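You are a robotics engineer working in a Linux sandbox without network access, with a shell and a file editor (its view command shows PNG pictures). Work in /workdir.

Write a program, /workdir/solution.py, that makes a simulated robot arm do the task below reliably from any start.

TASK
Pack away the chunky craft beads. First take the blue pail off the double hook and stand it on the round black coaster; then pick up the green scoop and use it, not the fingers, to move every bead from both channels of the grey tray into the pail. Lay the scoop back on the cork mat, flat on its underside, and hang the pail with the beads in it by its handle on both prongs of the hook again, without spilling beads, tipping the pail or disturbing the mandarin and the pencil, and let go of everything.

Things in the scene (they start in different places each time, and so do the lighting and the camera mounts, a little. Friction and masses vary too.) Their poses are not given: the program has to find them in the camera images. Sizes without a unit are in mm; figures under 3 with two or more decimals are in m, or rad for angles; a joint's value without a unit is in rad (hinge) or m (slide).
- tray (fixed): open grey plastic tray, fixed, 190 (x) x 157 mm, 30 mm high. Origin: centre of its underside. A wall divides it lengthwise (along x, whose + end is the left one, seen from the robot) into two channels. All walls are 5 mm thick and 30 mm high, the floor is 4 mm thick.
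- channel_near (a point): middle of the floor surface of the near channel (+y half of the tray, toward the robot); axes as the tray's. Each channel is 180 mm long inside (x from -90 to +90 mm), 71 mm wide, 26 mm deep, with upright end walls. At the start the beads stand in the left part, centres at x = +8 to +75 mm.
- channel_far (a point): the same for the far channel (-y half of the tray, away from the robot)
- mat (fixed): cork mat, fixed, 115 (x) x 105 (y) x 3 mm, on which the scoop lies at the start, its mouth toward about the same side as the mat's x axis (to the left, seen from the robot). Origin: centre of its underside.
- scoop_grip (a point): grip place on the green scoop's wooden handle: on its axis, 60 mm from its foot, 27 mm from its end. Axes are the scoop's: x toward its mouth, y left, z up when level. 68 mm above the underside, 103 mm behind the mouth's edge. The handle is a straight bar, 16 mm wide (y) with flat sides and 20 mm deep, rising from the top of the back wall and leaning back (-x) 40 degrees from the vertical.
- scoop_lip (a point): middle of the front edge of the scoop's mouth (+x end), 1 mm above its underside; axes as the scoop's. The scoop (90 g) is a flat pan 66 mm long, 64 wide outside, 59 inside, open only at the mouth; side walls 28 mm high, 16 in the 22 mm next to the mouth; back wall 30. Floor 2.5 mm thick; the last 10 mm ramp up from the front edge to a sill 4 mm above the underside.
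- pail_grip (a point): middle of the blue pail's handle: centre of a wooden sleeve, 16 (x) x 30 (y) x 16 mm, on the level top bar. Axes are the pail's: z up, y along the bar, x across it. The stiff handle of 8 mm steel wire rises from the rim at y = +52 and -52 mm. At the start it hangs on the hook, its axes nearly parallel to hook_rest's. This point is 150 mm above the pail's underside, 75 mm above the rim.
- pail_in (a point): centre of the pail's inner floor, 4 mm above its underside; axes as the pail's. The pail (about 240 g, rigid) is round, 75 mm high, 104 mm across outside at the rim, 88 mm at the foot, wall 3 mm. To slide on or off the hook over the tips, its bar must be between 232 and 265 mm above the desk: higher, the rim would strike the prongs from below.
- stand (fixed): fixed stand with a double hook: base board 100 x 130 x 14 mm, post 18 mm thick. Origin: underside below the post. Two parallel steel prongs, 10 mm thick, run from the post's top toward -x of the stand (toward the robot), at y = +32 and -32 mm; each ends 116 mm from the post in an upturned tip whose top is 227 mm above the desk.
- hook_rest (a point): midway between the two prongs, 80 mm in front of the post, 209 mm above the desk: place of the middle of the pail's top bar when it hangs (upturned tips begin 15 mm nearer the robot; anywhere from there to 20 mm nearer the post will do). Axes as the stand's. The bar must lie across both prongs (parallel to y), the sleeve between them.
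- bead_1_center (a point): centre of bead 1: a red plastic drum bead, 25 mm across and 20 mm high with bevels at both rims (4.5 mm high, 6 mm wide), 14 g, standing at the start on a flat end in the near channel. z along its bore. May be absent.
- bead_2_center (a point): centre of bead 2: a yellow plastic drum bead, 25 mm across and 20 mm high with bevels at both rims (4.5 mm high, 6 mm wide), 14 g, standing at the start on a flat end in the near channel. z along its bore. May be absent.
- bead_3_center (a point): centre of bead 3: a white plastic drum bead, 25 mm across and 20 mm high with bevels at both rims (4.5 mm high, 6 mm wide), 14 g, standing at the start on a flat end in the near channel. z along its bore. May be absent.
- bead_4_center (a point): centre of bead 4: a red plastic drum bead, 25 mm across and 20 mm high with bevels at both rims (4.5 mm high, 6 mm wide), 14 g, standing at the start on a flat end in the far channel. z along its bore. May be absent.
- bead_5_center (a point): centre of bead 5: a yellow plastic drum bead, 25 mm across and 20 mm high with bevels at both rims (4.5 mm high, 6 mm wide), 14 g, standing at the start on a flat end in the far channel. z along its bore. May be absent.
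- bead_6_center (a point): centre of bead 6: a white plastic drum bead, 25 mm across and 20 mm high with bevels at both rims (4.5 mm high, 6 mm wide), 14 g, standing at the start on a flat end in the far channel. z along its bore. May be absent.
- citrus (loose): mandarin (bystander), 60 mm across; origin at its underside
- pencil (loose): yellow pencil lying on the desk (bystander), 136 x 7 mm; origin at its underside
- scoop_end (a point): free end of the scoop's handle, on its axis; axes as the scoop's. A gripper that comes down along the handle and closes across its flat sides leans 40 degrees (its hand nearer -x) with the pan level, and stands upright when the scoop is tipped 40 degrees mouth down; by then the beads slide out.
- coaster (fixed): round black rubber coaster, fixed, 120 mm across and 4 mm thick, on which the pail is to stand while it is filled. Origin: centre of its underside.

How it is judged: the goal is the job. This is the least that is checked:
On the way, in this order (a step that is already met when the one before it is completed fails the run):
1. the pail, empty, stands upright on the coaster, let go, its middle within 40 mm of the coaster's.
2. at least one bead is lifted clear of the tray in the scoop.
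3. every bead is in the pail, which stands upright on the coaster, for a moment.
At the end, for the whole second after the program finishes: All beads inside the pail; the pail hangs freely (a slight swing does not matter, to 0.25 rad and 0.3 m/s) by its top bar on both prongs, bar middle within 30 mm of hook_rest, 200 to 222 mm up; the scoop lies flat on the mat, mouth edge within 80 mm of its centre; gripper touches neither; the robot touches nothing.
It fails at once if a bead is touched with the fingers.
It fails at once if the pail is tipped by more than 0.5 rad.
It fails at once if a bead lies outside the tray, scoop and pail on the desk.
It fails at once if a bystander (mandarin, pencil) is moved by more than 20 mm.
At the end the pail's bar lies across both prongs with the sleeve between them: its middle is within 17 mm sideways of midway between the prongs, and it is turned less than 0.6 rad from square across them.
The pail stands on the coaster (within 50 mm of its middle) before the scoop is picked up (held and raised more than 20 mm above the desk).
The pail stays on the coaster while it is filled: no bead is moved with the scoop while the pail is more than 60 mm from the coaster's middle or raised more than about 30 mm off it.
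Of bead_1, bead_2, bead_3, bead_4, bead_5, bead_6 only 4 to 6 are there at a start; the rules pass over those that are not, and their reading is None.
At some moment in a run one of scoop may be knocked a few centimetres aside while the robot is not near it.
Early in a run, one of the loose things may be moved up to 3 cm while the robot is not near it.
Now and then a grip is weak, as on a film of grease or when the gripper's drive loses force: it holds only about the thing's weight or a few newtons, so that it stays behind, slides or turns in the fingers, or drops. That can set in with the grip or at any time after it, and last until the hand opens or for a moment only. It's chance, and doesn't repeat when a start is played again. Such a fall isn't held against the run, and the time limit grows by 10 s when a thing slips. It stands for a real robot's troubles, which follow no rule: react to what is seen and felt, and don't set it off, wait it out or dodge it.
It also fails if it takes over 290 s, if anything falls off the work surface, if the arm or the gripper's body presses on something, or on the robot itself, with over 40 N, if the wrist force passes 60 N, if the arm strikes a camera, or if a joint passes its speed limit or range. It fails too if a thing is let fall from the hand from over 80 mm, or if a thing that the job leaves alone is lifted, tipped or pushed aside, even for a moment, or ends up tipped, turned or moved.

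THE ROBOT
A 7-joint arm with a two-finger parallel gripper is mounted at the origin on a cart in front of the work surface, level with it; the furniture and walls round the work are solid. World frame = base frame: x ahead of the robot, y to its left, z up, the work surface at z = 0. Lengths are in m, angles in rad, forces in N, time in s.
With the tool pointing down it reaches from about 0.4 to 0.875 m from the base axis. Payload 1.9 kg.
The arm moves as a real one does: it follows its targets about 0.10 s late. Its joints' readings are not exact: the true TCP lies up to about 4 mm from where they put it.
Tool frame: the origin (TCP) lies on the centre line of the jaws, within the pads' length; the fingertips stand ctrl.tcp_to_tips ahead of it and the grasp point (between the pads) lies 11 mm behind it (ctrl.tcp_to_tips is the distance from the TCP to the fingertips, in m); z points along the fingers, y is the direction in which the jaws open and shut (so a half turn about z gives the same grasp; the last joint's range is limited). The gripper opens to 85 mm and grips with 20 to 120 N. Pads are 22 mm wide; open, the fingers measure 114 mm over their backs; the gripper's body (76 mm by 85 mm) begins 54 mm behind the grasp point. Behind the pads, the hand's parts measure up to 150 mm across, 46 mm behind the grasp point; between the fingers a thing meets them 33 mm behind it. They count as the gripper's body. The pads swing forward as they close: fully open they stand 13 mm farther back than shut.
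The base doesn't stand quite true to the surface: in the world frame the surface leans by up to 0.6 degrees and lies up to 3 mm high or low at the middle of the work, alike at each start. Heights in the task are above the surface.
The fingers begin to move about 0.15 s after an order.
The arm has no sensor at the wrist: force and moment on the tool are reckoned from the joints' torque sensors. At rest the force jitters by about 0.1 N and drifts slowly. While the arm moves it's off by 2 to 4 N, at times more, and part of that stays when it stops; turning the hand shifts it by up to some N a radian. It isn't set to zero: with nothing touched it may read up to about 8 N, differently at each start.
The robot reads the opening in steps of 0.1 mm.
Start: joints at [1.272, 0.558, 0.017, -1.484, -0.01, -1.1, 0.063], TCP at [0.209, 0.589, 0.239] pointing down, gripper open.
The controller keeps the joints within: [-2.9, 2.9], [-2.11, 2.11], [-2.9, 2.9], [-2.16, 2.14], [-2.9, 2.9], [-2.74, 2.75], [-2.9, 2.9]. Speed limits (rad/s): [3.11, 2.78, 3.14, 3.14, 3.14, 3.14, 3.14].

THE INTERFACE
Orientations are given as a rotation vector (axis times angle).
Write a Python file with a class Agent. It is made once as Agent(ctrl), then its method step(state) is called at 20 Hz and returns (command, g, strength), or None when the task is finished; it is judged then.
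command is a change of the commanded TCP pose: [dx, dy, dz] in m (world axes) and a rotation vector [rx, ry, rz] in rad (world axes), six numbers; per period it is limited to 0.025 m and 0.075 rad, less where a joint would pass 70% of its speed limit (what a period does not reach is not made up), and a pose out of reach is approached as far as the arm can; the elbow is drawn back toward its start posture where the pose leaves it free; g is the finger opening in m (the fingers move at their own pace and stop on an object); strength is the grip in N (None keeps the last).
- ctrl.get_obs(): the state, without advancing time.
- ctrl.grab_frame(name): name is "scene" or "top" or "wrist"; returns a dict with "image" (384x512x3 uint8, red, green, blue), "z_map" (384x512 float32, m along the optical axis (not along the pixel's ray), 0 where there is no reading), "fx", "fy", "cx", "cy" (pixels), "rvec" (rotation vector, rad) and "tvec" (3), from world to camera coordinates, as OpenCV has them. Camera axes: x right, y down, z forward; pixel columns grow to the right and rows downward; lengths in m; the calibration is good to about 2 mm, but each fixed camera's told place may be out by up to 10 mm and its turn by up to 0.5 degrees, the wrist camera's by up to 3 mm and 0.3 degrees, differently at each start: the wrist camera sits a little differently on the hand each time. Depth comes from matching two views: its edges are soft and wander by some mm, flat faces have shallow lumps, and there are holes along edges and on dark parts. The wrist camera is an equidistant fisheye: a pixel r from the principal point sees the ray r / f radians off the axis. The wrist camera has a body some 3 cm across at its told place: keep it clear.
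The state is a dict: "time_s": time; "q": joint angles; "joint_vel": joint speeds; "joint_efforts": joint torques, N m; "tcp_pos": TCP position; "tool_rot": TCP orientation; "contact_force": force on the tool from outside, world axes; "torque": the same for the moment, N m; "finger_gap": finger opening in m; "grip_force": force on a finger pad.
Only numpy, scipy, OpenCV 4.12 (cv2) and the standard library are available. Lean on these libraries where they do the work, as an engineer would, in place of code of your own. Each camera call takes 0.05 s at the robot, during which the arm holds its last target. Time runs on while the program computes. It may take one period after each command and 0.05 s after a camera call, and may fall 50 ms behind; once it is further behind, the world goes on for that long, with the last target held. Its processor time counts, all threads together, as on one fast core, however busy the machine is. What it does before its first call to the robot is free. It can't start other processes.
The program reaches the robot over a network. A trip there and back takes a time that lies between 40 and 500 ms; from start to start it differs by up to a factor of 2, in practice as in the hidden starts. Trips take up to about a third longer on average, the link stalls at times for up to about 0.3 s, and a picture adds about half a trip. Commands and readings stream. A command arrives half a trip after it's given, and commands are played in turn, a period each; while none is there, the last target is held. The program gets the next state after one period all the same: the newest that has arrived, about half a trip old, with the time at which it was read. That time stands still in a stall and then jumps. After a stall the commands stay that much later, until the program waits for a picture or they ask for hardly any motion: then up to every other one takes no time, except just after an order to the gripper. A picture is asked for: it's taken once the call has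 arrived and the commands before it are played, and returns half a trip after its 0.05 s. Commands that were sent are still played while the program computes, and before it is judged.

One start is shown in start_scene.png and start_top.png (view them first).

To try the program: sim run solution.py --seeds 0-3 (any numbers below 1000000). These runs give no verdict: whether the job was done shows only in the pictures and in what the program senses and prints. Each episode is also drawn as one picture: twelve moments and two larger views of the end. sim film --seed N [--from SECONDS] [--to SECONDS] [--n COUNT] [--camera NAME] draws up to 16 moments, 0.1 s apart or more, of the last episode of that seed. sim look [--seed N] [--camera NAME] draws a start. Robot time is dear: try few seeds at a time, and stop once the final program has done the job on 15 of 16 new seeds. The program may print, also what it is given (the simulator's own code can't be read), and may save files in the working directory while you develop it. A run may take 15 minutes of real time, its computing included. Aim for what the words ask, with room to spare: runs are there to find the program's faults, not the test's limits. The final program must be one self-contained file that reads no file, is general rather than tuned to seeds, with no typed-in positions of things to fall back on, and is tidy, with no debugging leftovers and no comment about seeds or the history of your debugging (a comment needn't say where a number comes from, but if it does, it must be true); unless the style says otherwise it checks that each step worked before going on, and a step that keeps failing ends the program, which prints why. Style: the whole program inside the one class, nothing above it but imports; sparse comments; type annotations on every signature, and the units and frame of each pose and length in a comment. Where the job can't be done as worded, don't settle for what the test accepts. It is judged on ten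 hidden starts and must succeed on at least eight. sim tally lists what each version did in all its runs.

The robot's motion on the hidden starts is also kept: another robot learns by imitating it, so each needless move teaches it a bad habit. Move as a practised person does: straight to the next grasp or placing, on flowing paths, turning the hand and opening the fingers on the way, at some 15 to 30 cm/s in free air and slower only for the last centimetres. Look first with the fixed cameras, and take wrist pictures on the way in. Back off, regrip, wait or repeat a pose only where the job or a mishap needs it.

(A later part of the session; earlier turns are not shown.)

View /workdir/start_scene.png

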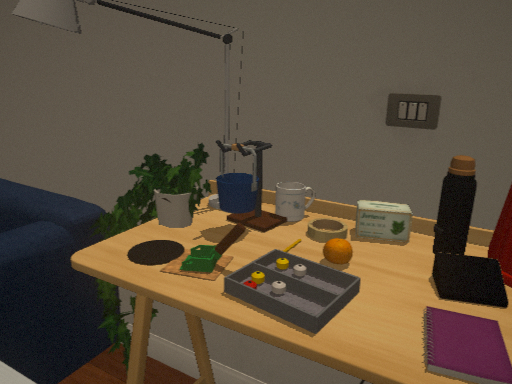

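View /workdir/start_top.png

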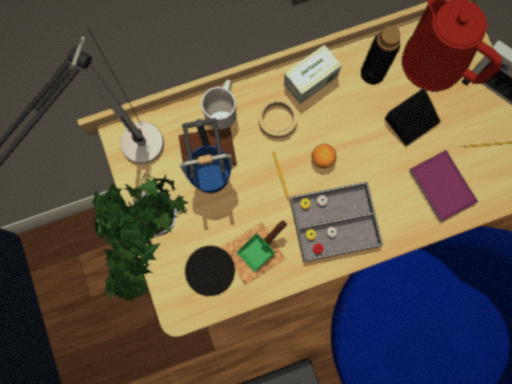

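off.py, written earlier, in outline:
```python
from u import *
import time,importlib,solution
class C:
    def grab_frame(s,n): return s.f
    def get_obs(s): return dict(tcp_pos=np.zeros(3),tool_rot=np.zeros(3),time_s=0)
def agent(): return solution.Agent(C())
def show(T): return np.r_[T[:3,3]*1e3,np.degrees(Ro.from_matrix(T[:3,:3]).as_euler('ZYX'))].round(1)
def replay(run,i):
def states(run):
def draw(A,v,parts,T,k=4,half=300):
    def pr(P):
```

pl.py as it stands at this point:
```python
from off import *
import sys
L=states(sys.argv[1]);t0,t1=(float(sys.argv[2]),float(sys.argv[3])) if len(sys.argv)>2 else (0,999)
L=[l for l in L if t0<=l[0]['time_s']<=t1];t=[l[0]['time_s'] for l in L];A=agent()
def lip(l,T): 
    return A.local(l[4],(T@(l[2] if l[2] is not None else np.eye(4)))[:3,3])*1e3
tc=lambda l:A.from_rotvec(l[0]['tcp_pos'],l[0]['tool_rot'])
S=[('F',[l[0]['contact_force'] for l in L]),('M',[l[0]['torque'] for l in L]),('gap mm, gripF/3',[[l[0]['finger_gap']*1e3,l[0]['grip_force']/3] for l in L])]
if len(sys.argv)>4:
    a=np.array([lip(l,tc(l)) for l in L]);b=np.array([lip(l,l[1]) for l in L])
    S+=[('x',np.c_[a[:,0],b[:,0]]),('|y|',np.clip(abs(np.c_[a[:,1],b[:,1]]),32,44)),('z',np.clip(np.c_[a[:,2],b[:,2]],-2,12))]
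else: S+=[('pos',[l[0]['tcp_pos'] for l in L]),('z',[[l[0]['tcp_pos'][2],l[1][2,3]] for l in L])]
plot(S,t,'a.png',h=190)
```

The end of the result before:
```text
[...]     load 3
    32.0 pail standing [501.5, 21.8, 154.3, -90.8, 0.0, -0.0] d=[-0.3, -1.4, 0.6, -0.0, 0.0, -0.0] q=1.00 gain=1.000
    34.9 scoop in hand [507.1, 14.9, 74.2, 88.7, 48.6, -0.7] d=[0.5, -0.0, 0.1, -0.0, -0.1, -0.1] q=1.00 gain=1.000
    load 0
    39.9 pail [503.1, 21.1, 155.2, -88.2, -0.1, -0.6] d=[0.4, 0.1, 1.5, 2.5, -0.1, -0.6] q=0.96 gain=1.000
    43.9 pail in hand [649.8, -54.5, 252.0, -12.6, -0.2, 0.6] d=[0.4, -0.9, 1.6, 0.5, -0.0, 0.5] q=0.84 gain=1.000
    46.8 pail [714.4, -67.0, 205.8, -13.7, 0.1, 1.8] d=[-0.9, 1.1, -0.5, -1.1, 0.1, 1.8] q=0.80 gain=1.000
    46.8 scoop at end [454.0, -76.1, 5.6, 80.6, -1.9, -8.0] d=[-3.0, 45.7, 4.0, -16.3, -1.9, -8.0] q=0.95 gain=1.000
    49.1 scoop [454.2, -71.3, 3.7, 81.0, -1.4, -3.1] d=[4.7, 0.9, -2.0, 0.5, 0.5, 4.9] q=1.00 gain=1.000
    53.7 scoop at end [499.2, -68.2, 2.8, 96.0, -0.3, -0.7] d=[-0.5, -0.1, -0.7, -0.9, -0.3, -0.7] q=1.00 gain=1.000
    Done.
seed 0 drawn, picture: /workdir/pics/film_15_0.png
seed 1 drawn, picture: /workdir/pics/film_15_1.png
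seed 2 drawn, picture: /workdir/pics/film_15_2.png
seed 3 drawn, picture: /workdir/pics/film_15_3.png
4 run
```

```bash
cd /workdir; cat > sh.py <<'E'
from off import *
import glob,sys
fs=sorted(glob.glob(f'runs/{sys.argv[1]}/[0-9]*.pkl'))
idx=eval(sys.argv[2]) if len(sys.argv)>2 else range(2,len(fs))
ims=[]
for i in idx:
    d=load(fs[i]);im=d[1]['image'][...,::-1].copy();cv2.putText(im,f"{i} t={d[3]['time_s']:.1f}",(5,20),0,.6,(0,255,255),2);ims.append(im)
sheet(ims,min(4,len(ims)),sys.argv[3] if len(sys.argv)>3 else 'b.png')
E
python3 sh.py 004 "range(1,5)"; python3 pl.py 004 3 14; cp a.png c.png; python3 pl.py 003 13 32; python3 -c "
from off import *
for r,i in (('004',4),('005',4),('003',4),('002',4)):
  A,v=replay(r,i);L=A.local(A.scoop,v.points);m=(abs(L[...,0]+.033)<.02)&(abs(L[...,1])<.02)&(L[...,2]<.02);print(r,np.median(v.image[m],0),v.green[m].mean(), 'desk',np.median(v.image[v.solid&(abs(v.points[...,2])<.01)],0))
"
```

View /workdir/b.png

View /workdir/c.png

View /workdir/a.png

```text
Traceback (most recent call last):
  File "/workdir/pl.py", line 4, in <module>
    L=[l for l in L if t0<=l[0]['time_s']<=t1];t=[l[0]['time_s'] for l in L];A=agent()
                                                                               ~~~~~^^
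  File "/workdir/off.py", line 6, in agent
    def agent(): return solution.Agent(C())
                        ~~~~~~~~~~~~~~^^^^^
  File "/workdir/solution.py", line 63, in __init__
    self.free_force = self.state["contact_force"]  # the reading with nothing touched
                      ~~~~~~~~~~^^^^^^^^^^^^^^^^^
KeyError: 'contact_force'
Traceback (most recent call last):
  File "/workdir/pl.py", line 4, in <module>
    L=[l for l in L if t0<=l[0]['time_s']<=t1];t=[l[0]['time_s'] for l in L];A=agent()
                                                                               ~~~~~^^
  File "/workdir/off.py", line 6, in agent
    def agent(): return solution.Agent(C())
                        ~~~~~~~~~~~~~~^^^^^
  File "/workdir/solution.py", line 63, in __init__
    self.free_force = self.state["contact_force"]  # the reading with nothing touched
                      ~~~~~~~~~~^^^^^^^^^^^^^^^^^
KeyError: 'contact_force'
Traceback (most recent call last):
  File "<string>", line 4, in <module>
    A,v=replay(r,i);L=A.local(A.scoop,v.points);m=(abs(L[...,0]+.033)<.02)&(abs(L[...,1])<.02)&(L[...,2]<.02);print(r,np.median(v.image[m],0),v.green[m].mean(), 'desk',np.median(v.image[v.solid&(abs(v.points[...,2])<.01)],0))
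        ~~~~~~^^^^^
  File "/workdir/off.py", line 9, in replay
    cam,f,keep,st=load(f'runs/{run}/{i:02d}.pkl');A=agent();A.__dict__.update({k:v for k,v in keep.items() if k not in('scoop_grip',)});A.ctrl.f=f;v=A.look(cam);A.state=st;return A,v
                                                    ~~~~~^^
  File "/workdir/off.py", line 6, in agent
    def agent(): return solution.Agent(C())
                        ~~~~~~~~~~~~~~^^^^^
  File "/workdir/solution.py", line 63, in __init__
    self.free_force = self.state["contact_force"]  # the reading with nothing touched
                      ~~~~~~~~~~^^^^^^^^^^^^^^^^^
KeyError: 'contact_force'
```

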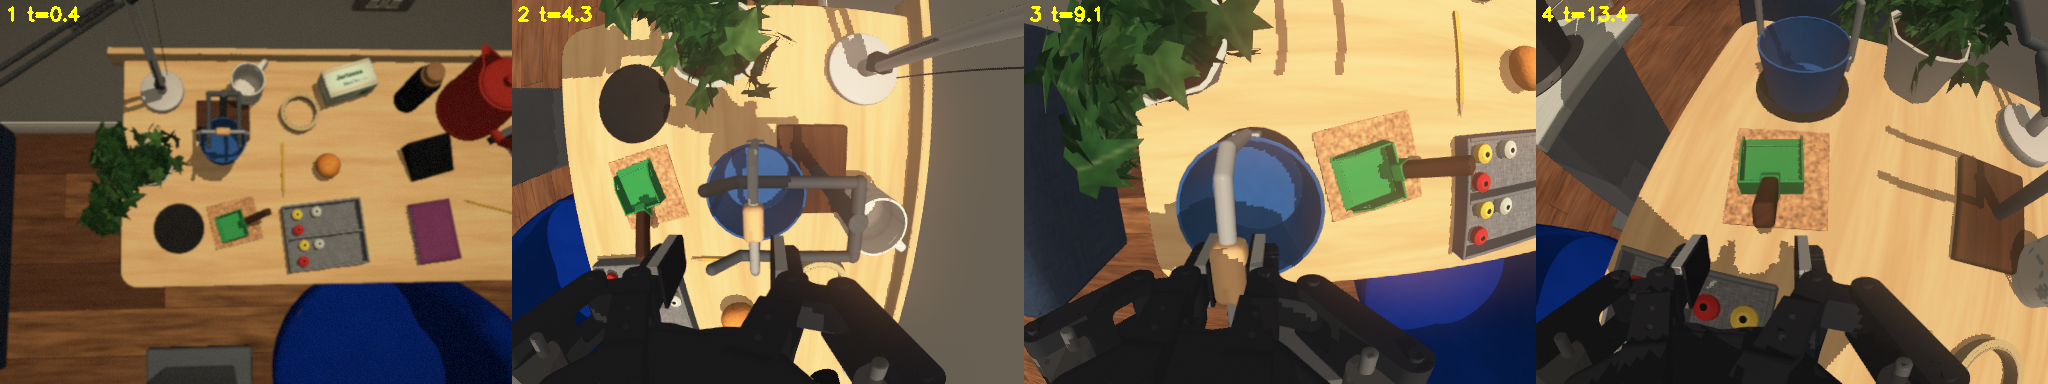

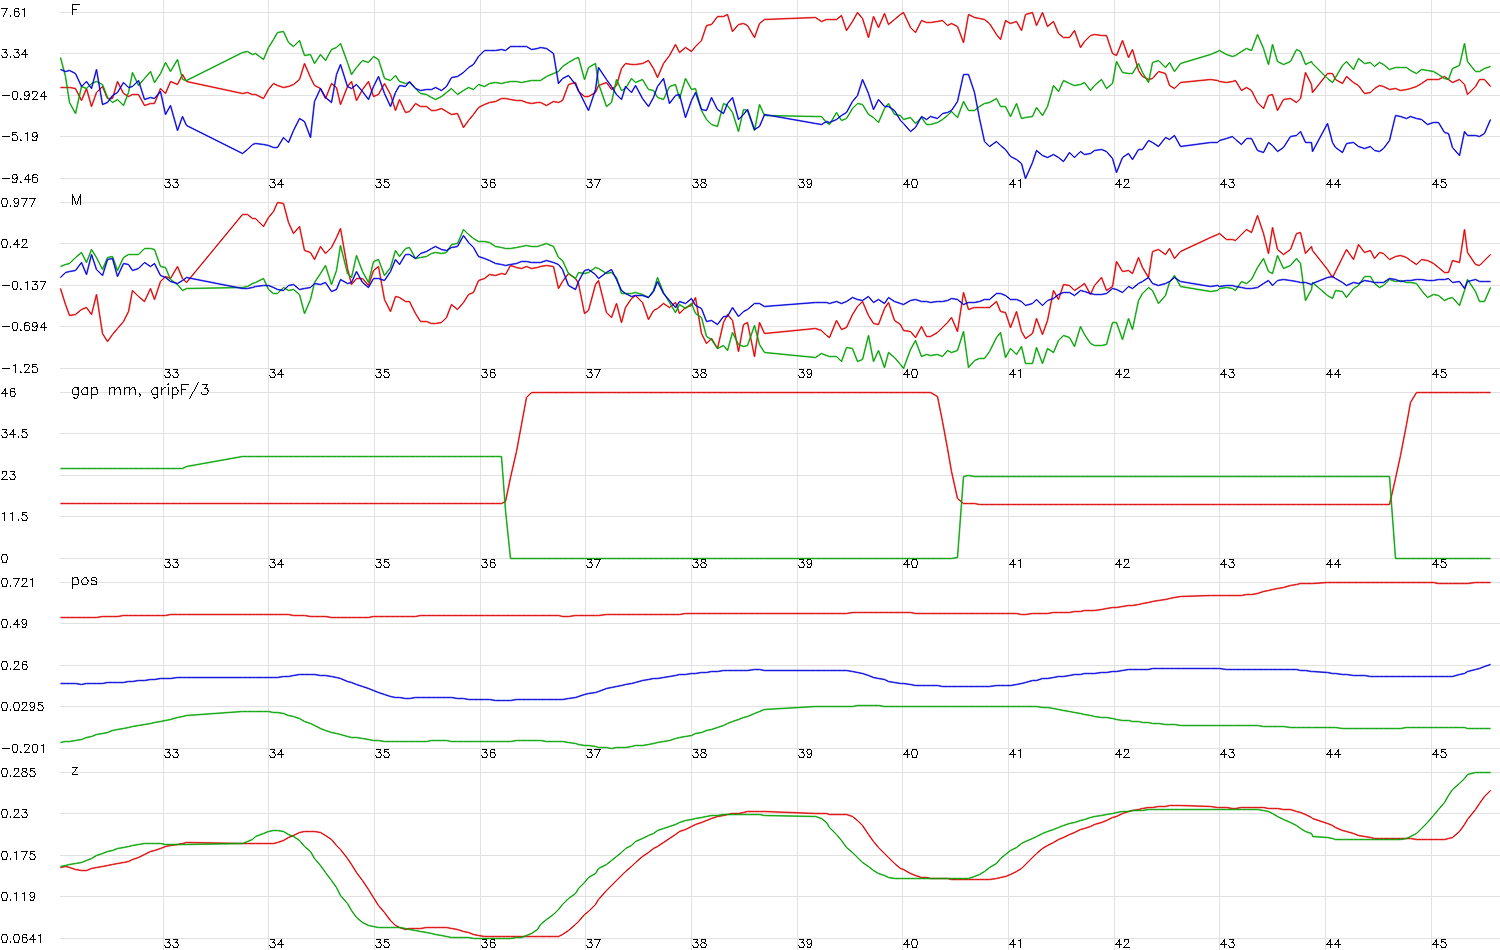

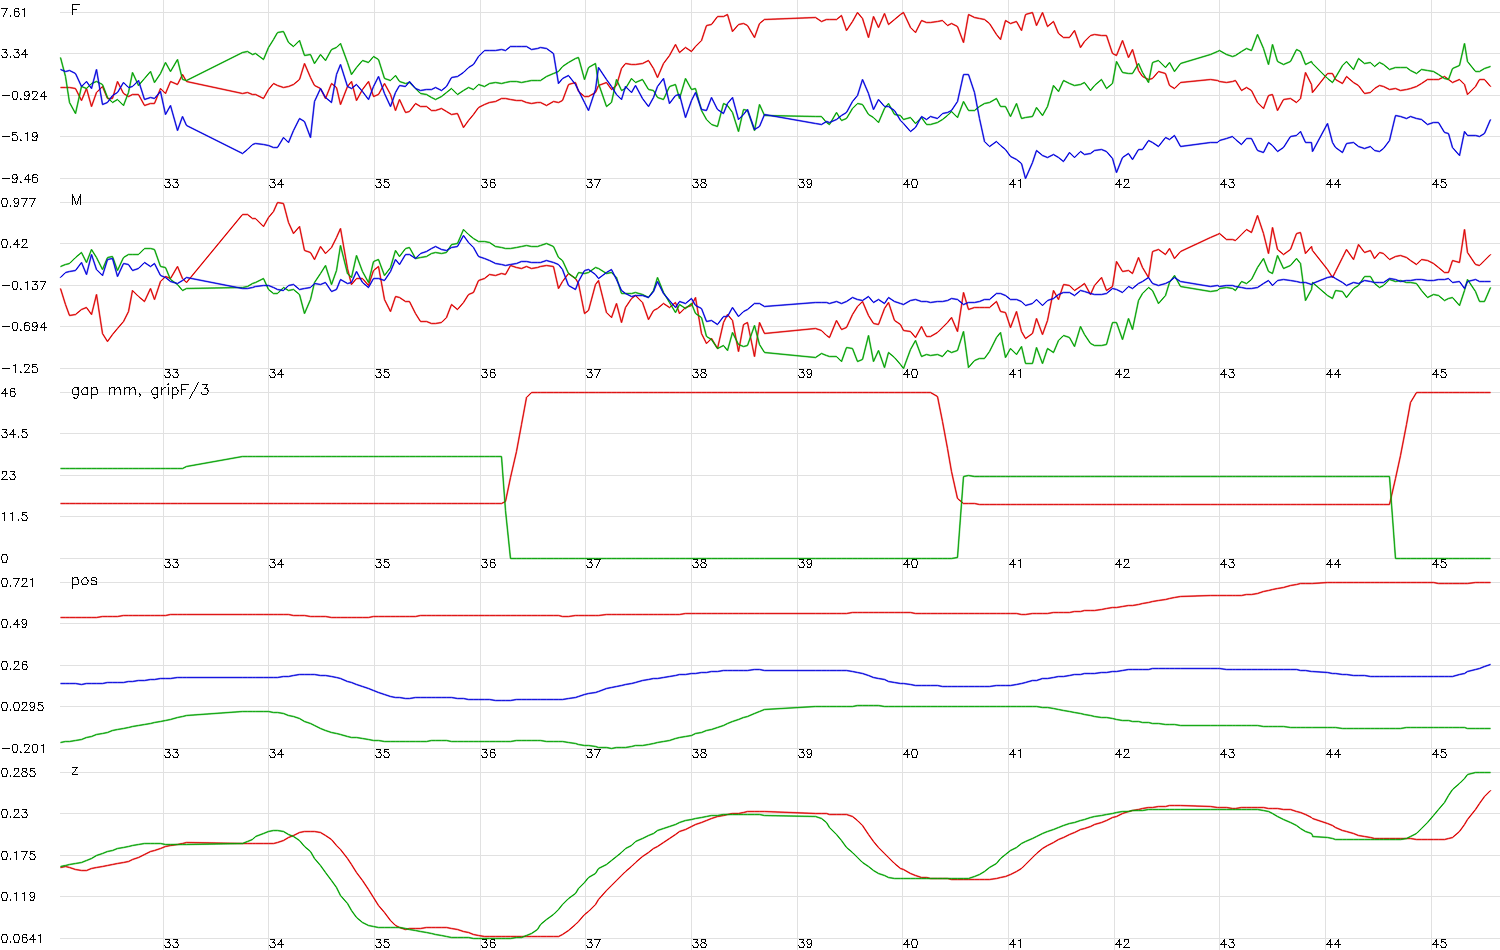

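```bash
cd /workdir; sed -i "s/time_s=0)/time_s=0,contact_force=np.zeros(3))/; s/^class C:/class C:\n    f=load('data\/start0.pkl')['wrist']/" off.py; sed -i 's/h=190/h=140/' pl.py; python3 pl.py 004 3 14; cp a.png c.png; python3 pl.py 003 13 32; python3 -c "
from off import *
cv2.imwrite('a.png',np.vstack([cv2.imread('c.png'),cv2.imread('a.png')]))
for r,i in (('004',3),('004',4),('005',4),('003',4),('002',4)):
  A,v=replay(r,i);L=A.local(A.scoop,v.points);m=(abs(L[...,0]+.033)<.02)&(abs(L[...,1])<.02)&(L[...,2]<.02)
  pl=v.solid&(np.linalg.norm(v.points[...,:2]-(.66,.12),axis=-1)<.08)&(v.points[...,2]>.11)&(v.image[...,1]>v.image[...,0])
  tr=v.solid&(abs(A.local(A.tray,v.points))<(.08,.07,.03)).all(-1);pa=v.solid&(abs(A.local(A.pail if i==4 else A.target@A.held,v.points)-(0,0,-.11))<(.05,.05,.03)).all(-1)
  print(r,np.median(v.image[m],0),v.green[m].mean(), 'desk',np.median(v.image[v.solid&(abs(v.points[...,2])<.01)],0),'plant',np.median(v.image[pl],0),'tray',np.median(v.image[tr],0),'pail',np.median(v.image[pa],0))
"
```

View /workdir/a.png

```text
004 [101.5839 178.8475  91.    ] 0.0 desk [250.     214.6673 140.1941] plant [45.5254 69.0831 35.111 ] tray [157.5316 143.0569 129.1353] pail [66.9446 74.7765 94.7226]
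004 [ 77.5284 149.5562  74.    ] 0.9447115384615384 desk [230.889  181.9429 117.8059] plant [34.5131 47.3759 25.0832] tray [76.4715 66.3899 44.0568] pail [49.8613 56.778  69.0277]
005 [ 55.5006 131.5839  69.    ] 1.0 desk [197.3328 158.0554 106.7212] plant [23.0841 37.4875 19.7376] tray [105.3048  98.0678  60.9445] pail [20.8336 36.3619 57.8613]
003 [ 92.1664 174.2636 101.9446] 1.0 desk [221.1664 175.4452 116.111 ] plant [22.1668 34.9753 17.4181] tray [124.9304  98.3361  61.1612] pail [15.9715 27.3899 43.9167]
002 [ 70.7783 173.      88.1387] 1.0 desk [231.4438 190.4991 127.5825] plant [33.8604 52.4442 27.0562] tray [108.7512  68.8893  61.6393] pail [24.2774 41.0277 64.2774]
```

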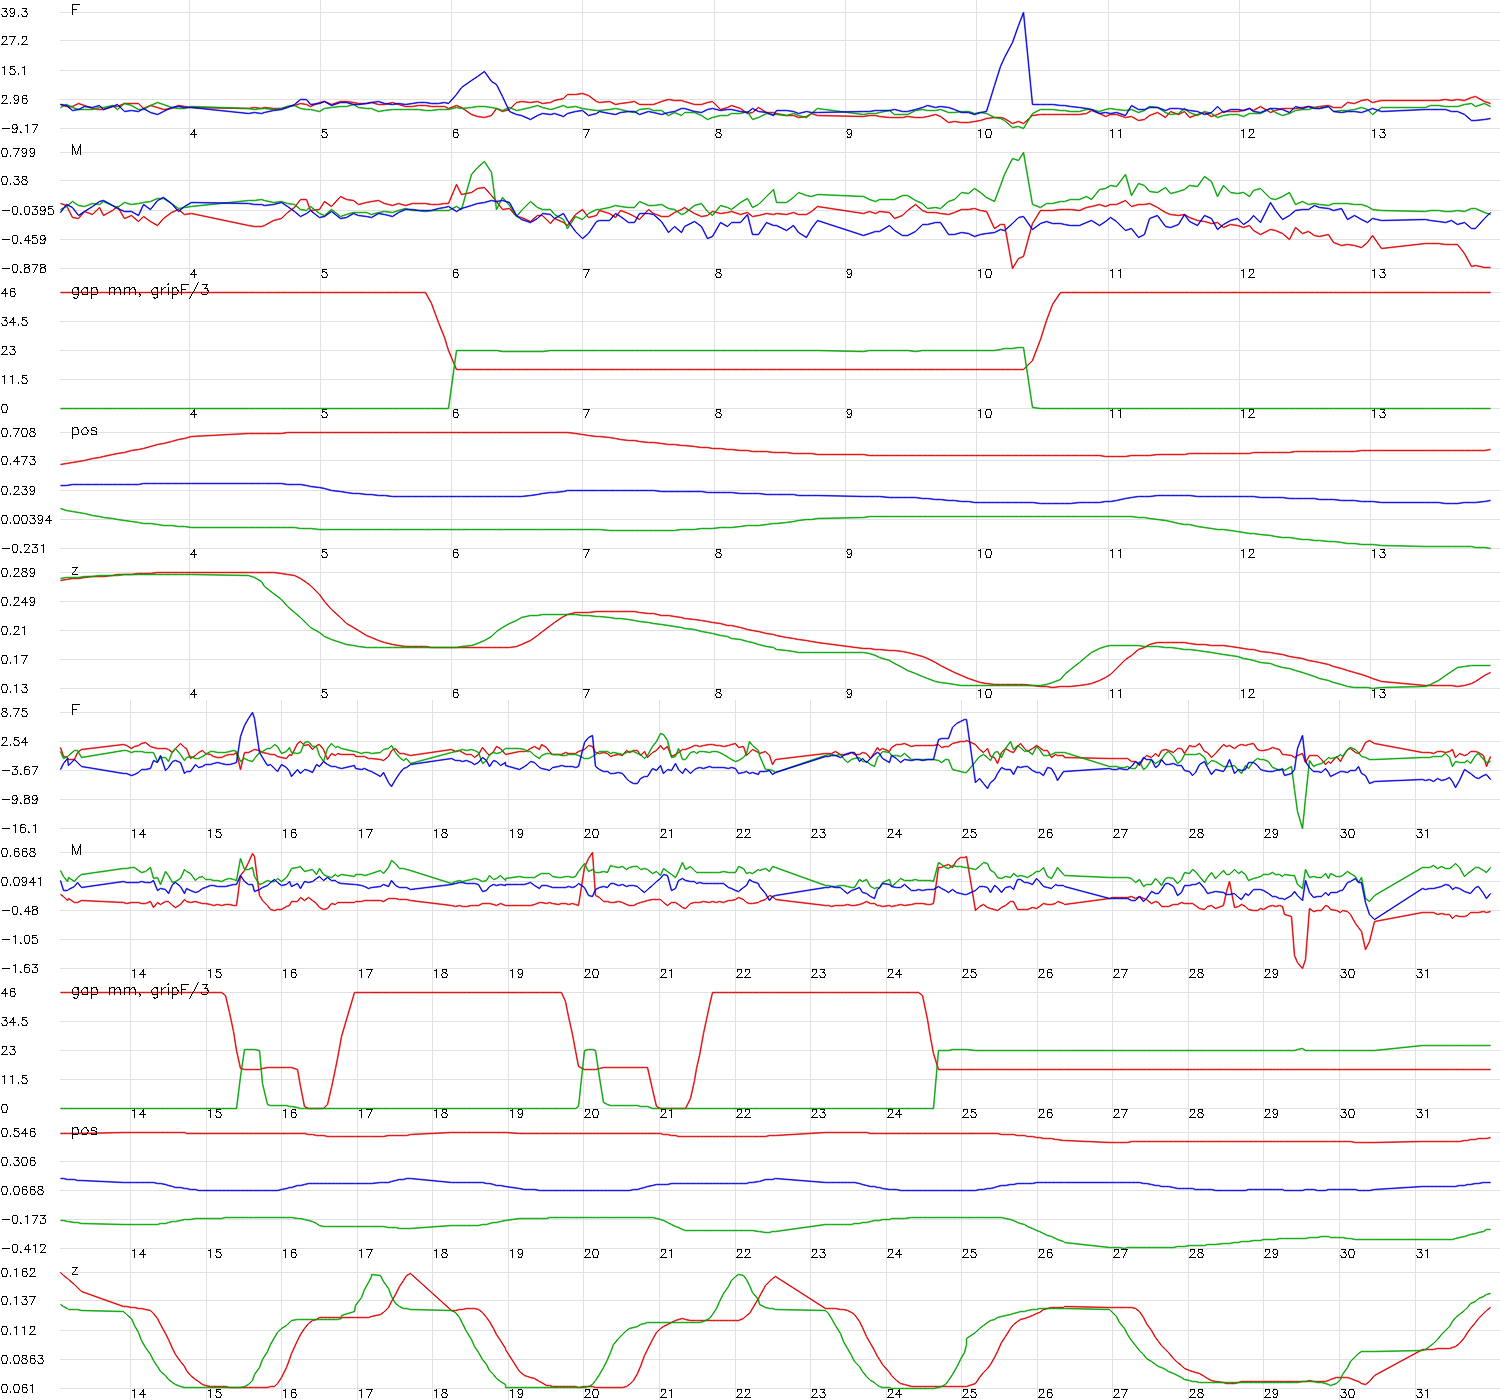

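```bash
cd /workdir; cat > tr.py <<'E'
from off import *
import sys
A=agent()
for l in states(sys.argv[1]):
    s=l[0]
    if float(sys.argv[2])<=s['time_s']<=float(sys.argv[3]):
        H=l[2] if l[2] is not None else np.eye(4);T=A.from_rotvec(s['tcp_pos'],s['tool_rot'])@H
        print(f"{s['time_s']:.2f}",(A.local(l[4],T[:3,3])*1e3).round(1),(A.local(l[4],(l[1]@H)[:3,3])*1e3).round(1),(s['contact_force']@l[4][:3,:3]).round(1),round(s['finger_gap']*1e3,1),round(s['grip_force']))
E
python3 tr.py 003 29.0 30.0; echo; python3 tr.py 005 18 21.2 | awk 'NR%4==0'; sim film --seed 2 --from 28.9 --to 31.1 --n 12 --camera wrist
```

```text
29.00 [61.1 36.4  6. ] [72.8 38.   4.3] [-1.5 -0.5 -3.8] 15.1 68
29.06 [63.9 36.3  6. ] [74.3 38.   4.3] [-2.  -0.6 -4. ] 15.1 68
29.11 [65.8 36.7  5.8] [75.8 38.   4.3] [-3.2 -0.9 -4.1] 15.1 68
29.16 [67.4 37.1  5.7] [77.3 38.   4.3] [-3.4 -0.8 -3.7] 15.1 68
29.20 [68.6 37.3  5.7] [78.8 38.   4.3] [-3.9 -0.5 -3.5] 15.1 68
29.25 [70.  37.4  5.6] [80.3 38.   4.3] [-3.4  0.4 -3.6] 15.1 68
29.27 [70.7 37.5  5.5] [81.8 38.   4.3] [-3.9  0.6 -4.7] 15.1 68
29.36 [73.  37.6  5.4] [83.3 38.   4.3] [-2.9  0.7 -4.5] 15.1 68
29.41 [73.8 37.7  5. ] [84.8 38.   4.3] [-7.9  1.3 -3.5] 15.1 69
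29.45 [74.  37.8  4.8] [86.1 38.   4.3] [-12.5   1.1   1.1] 15.1 69
29.51 [74.1 37.9  4.7] [74.1 37.9  4.7] [-16.    0.9   3.9] 15.1 70
29.55 [74.7 37.9  4.9] [74.1 37.9  4.8] [-9.7  2.4 -1.7] 15.1 69
29.61 [78.9 37.9  5.7] [74.1 37.9  5. ] [-1.6  0.7 -3.2] 15.1 68
29.65 [81.1 38.2  5.6] [74.1 37.9  5.7] [-2.8  0.6 -3.9] 15.1 68
29.71 [83.4 38.3  5.3] [74.1 38.   7.1] [-2.6  0.6 -4. ] 15.1 68
29.76 [85.  38.2  5.2] [74.2 38.   9.2] [-2.2  1.4 -4.3] 15.1 68
29.81 [85.2 38.2  5.4] [74.2 38.  12.1] [-1.5  2.5 -3.4] 15.1 68
29.86 [84.1 37.3  6.3] [74.2 38.  15.7] [-1.1  1.8 -4.2] 15.1 68
29.88 [83.1 36.8  7.1] [74.3 38.  19.9] [-1.2  2.4 -5.1] 15.1 68
29.96 [79.9 35.7  8.6] [74.3 38.  24.8] [-1.   0.8 -4.5] 15.1 68

18.18 [ 9.3 37.6  6.5] [28.6 38.   5.1] [0.8 0.9 0. ] 15.7 24
18.38 [21.5 37.   4.6] [42.2 38.   4.5] [-1.6  2.1 -0. ] 15.7 24
18.57 [33.7 38.6  4.5] [53.3 38.   4.3] [0.3 0.6 1.2] 15.7 24
18.77 [44.6 36.6  5.8] [62.9 38.   4.3] [ 0.6  1.5 -0.8] 15.7 24
18.98 [56.  37.2  5.9] [70.  38.   4.3] [-2.1  0.6 -0. ] 15.7 24
19.18 [65.4 37.5  5.6] [76.  38.   4.3] [ 0.1  1.2 -0.1] 15.7 24
19.38 [71.9 37.7  5.4] [82.  38.   4.3] [-0.7  2.1 -0.5] 15.7 24
19.57 [77.5 37.8  5.3] [87.2 38.   4.3] [ 0.3 -0.4  1.1] 15.7 24
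19.77 [83.3 37.8  5.4] [88.5 38.   4.3] [0.7 0.6 1.4] 15.7 24
19.98 [88.2 37.8  5.5] [88.5 38.   6.7] [0.4 1.2 1.3] 15.7 24
20.18 [89.1 37.5  5.7] [88.6 38.1 19.5] [0.9 0.8 1. ] 15.7 24
20.37 [92.1 40.  15.8] [88.8 38.3 42.2] [0.1 2.4 1.4] 15.7 24
20.57 [93.  40.6 27.3] [88.9 38.4 55. ] [ 1.1 -0.3  0.5] 15.7 24
picture: /workdir/pics/part_1_2.png
```

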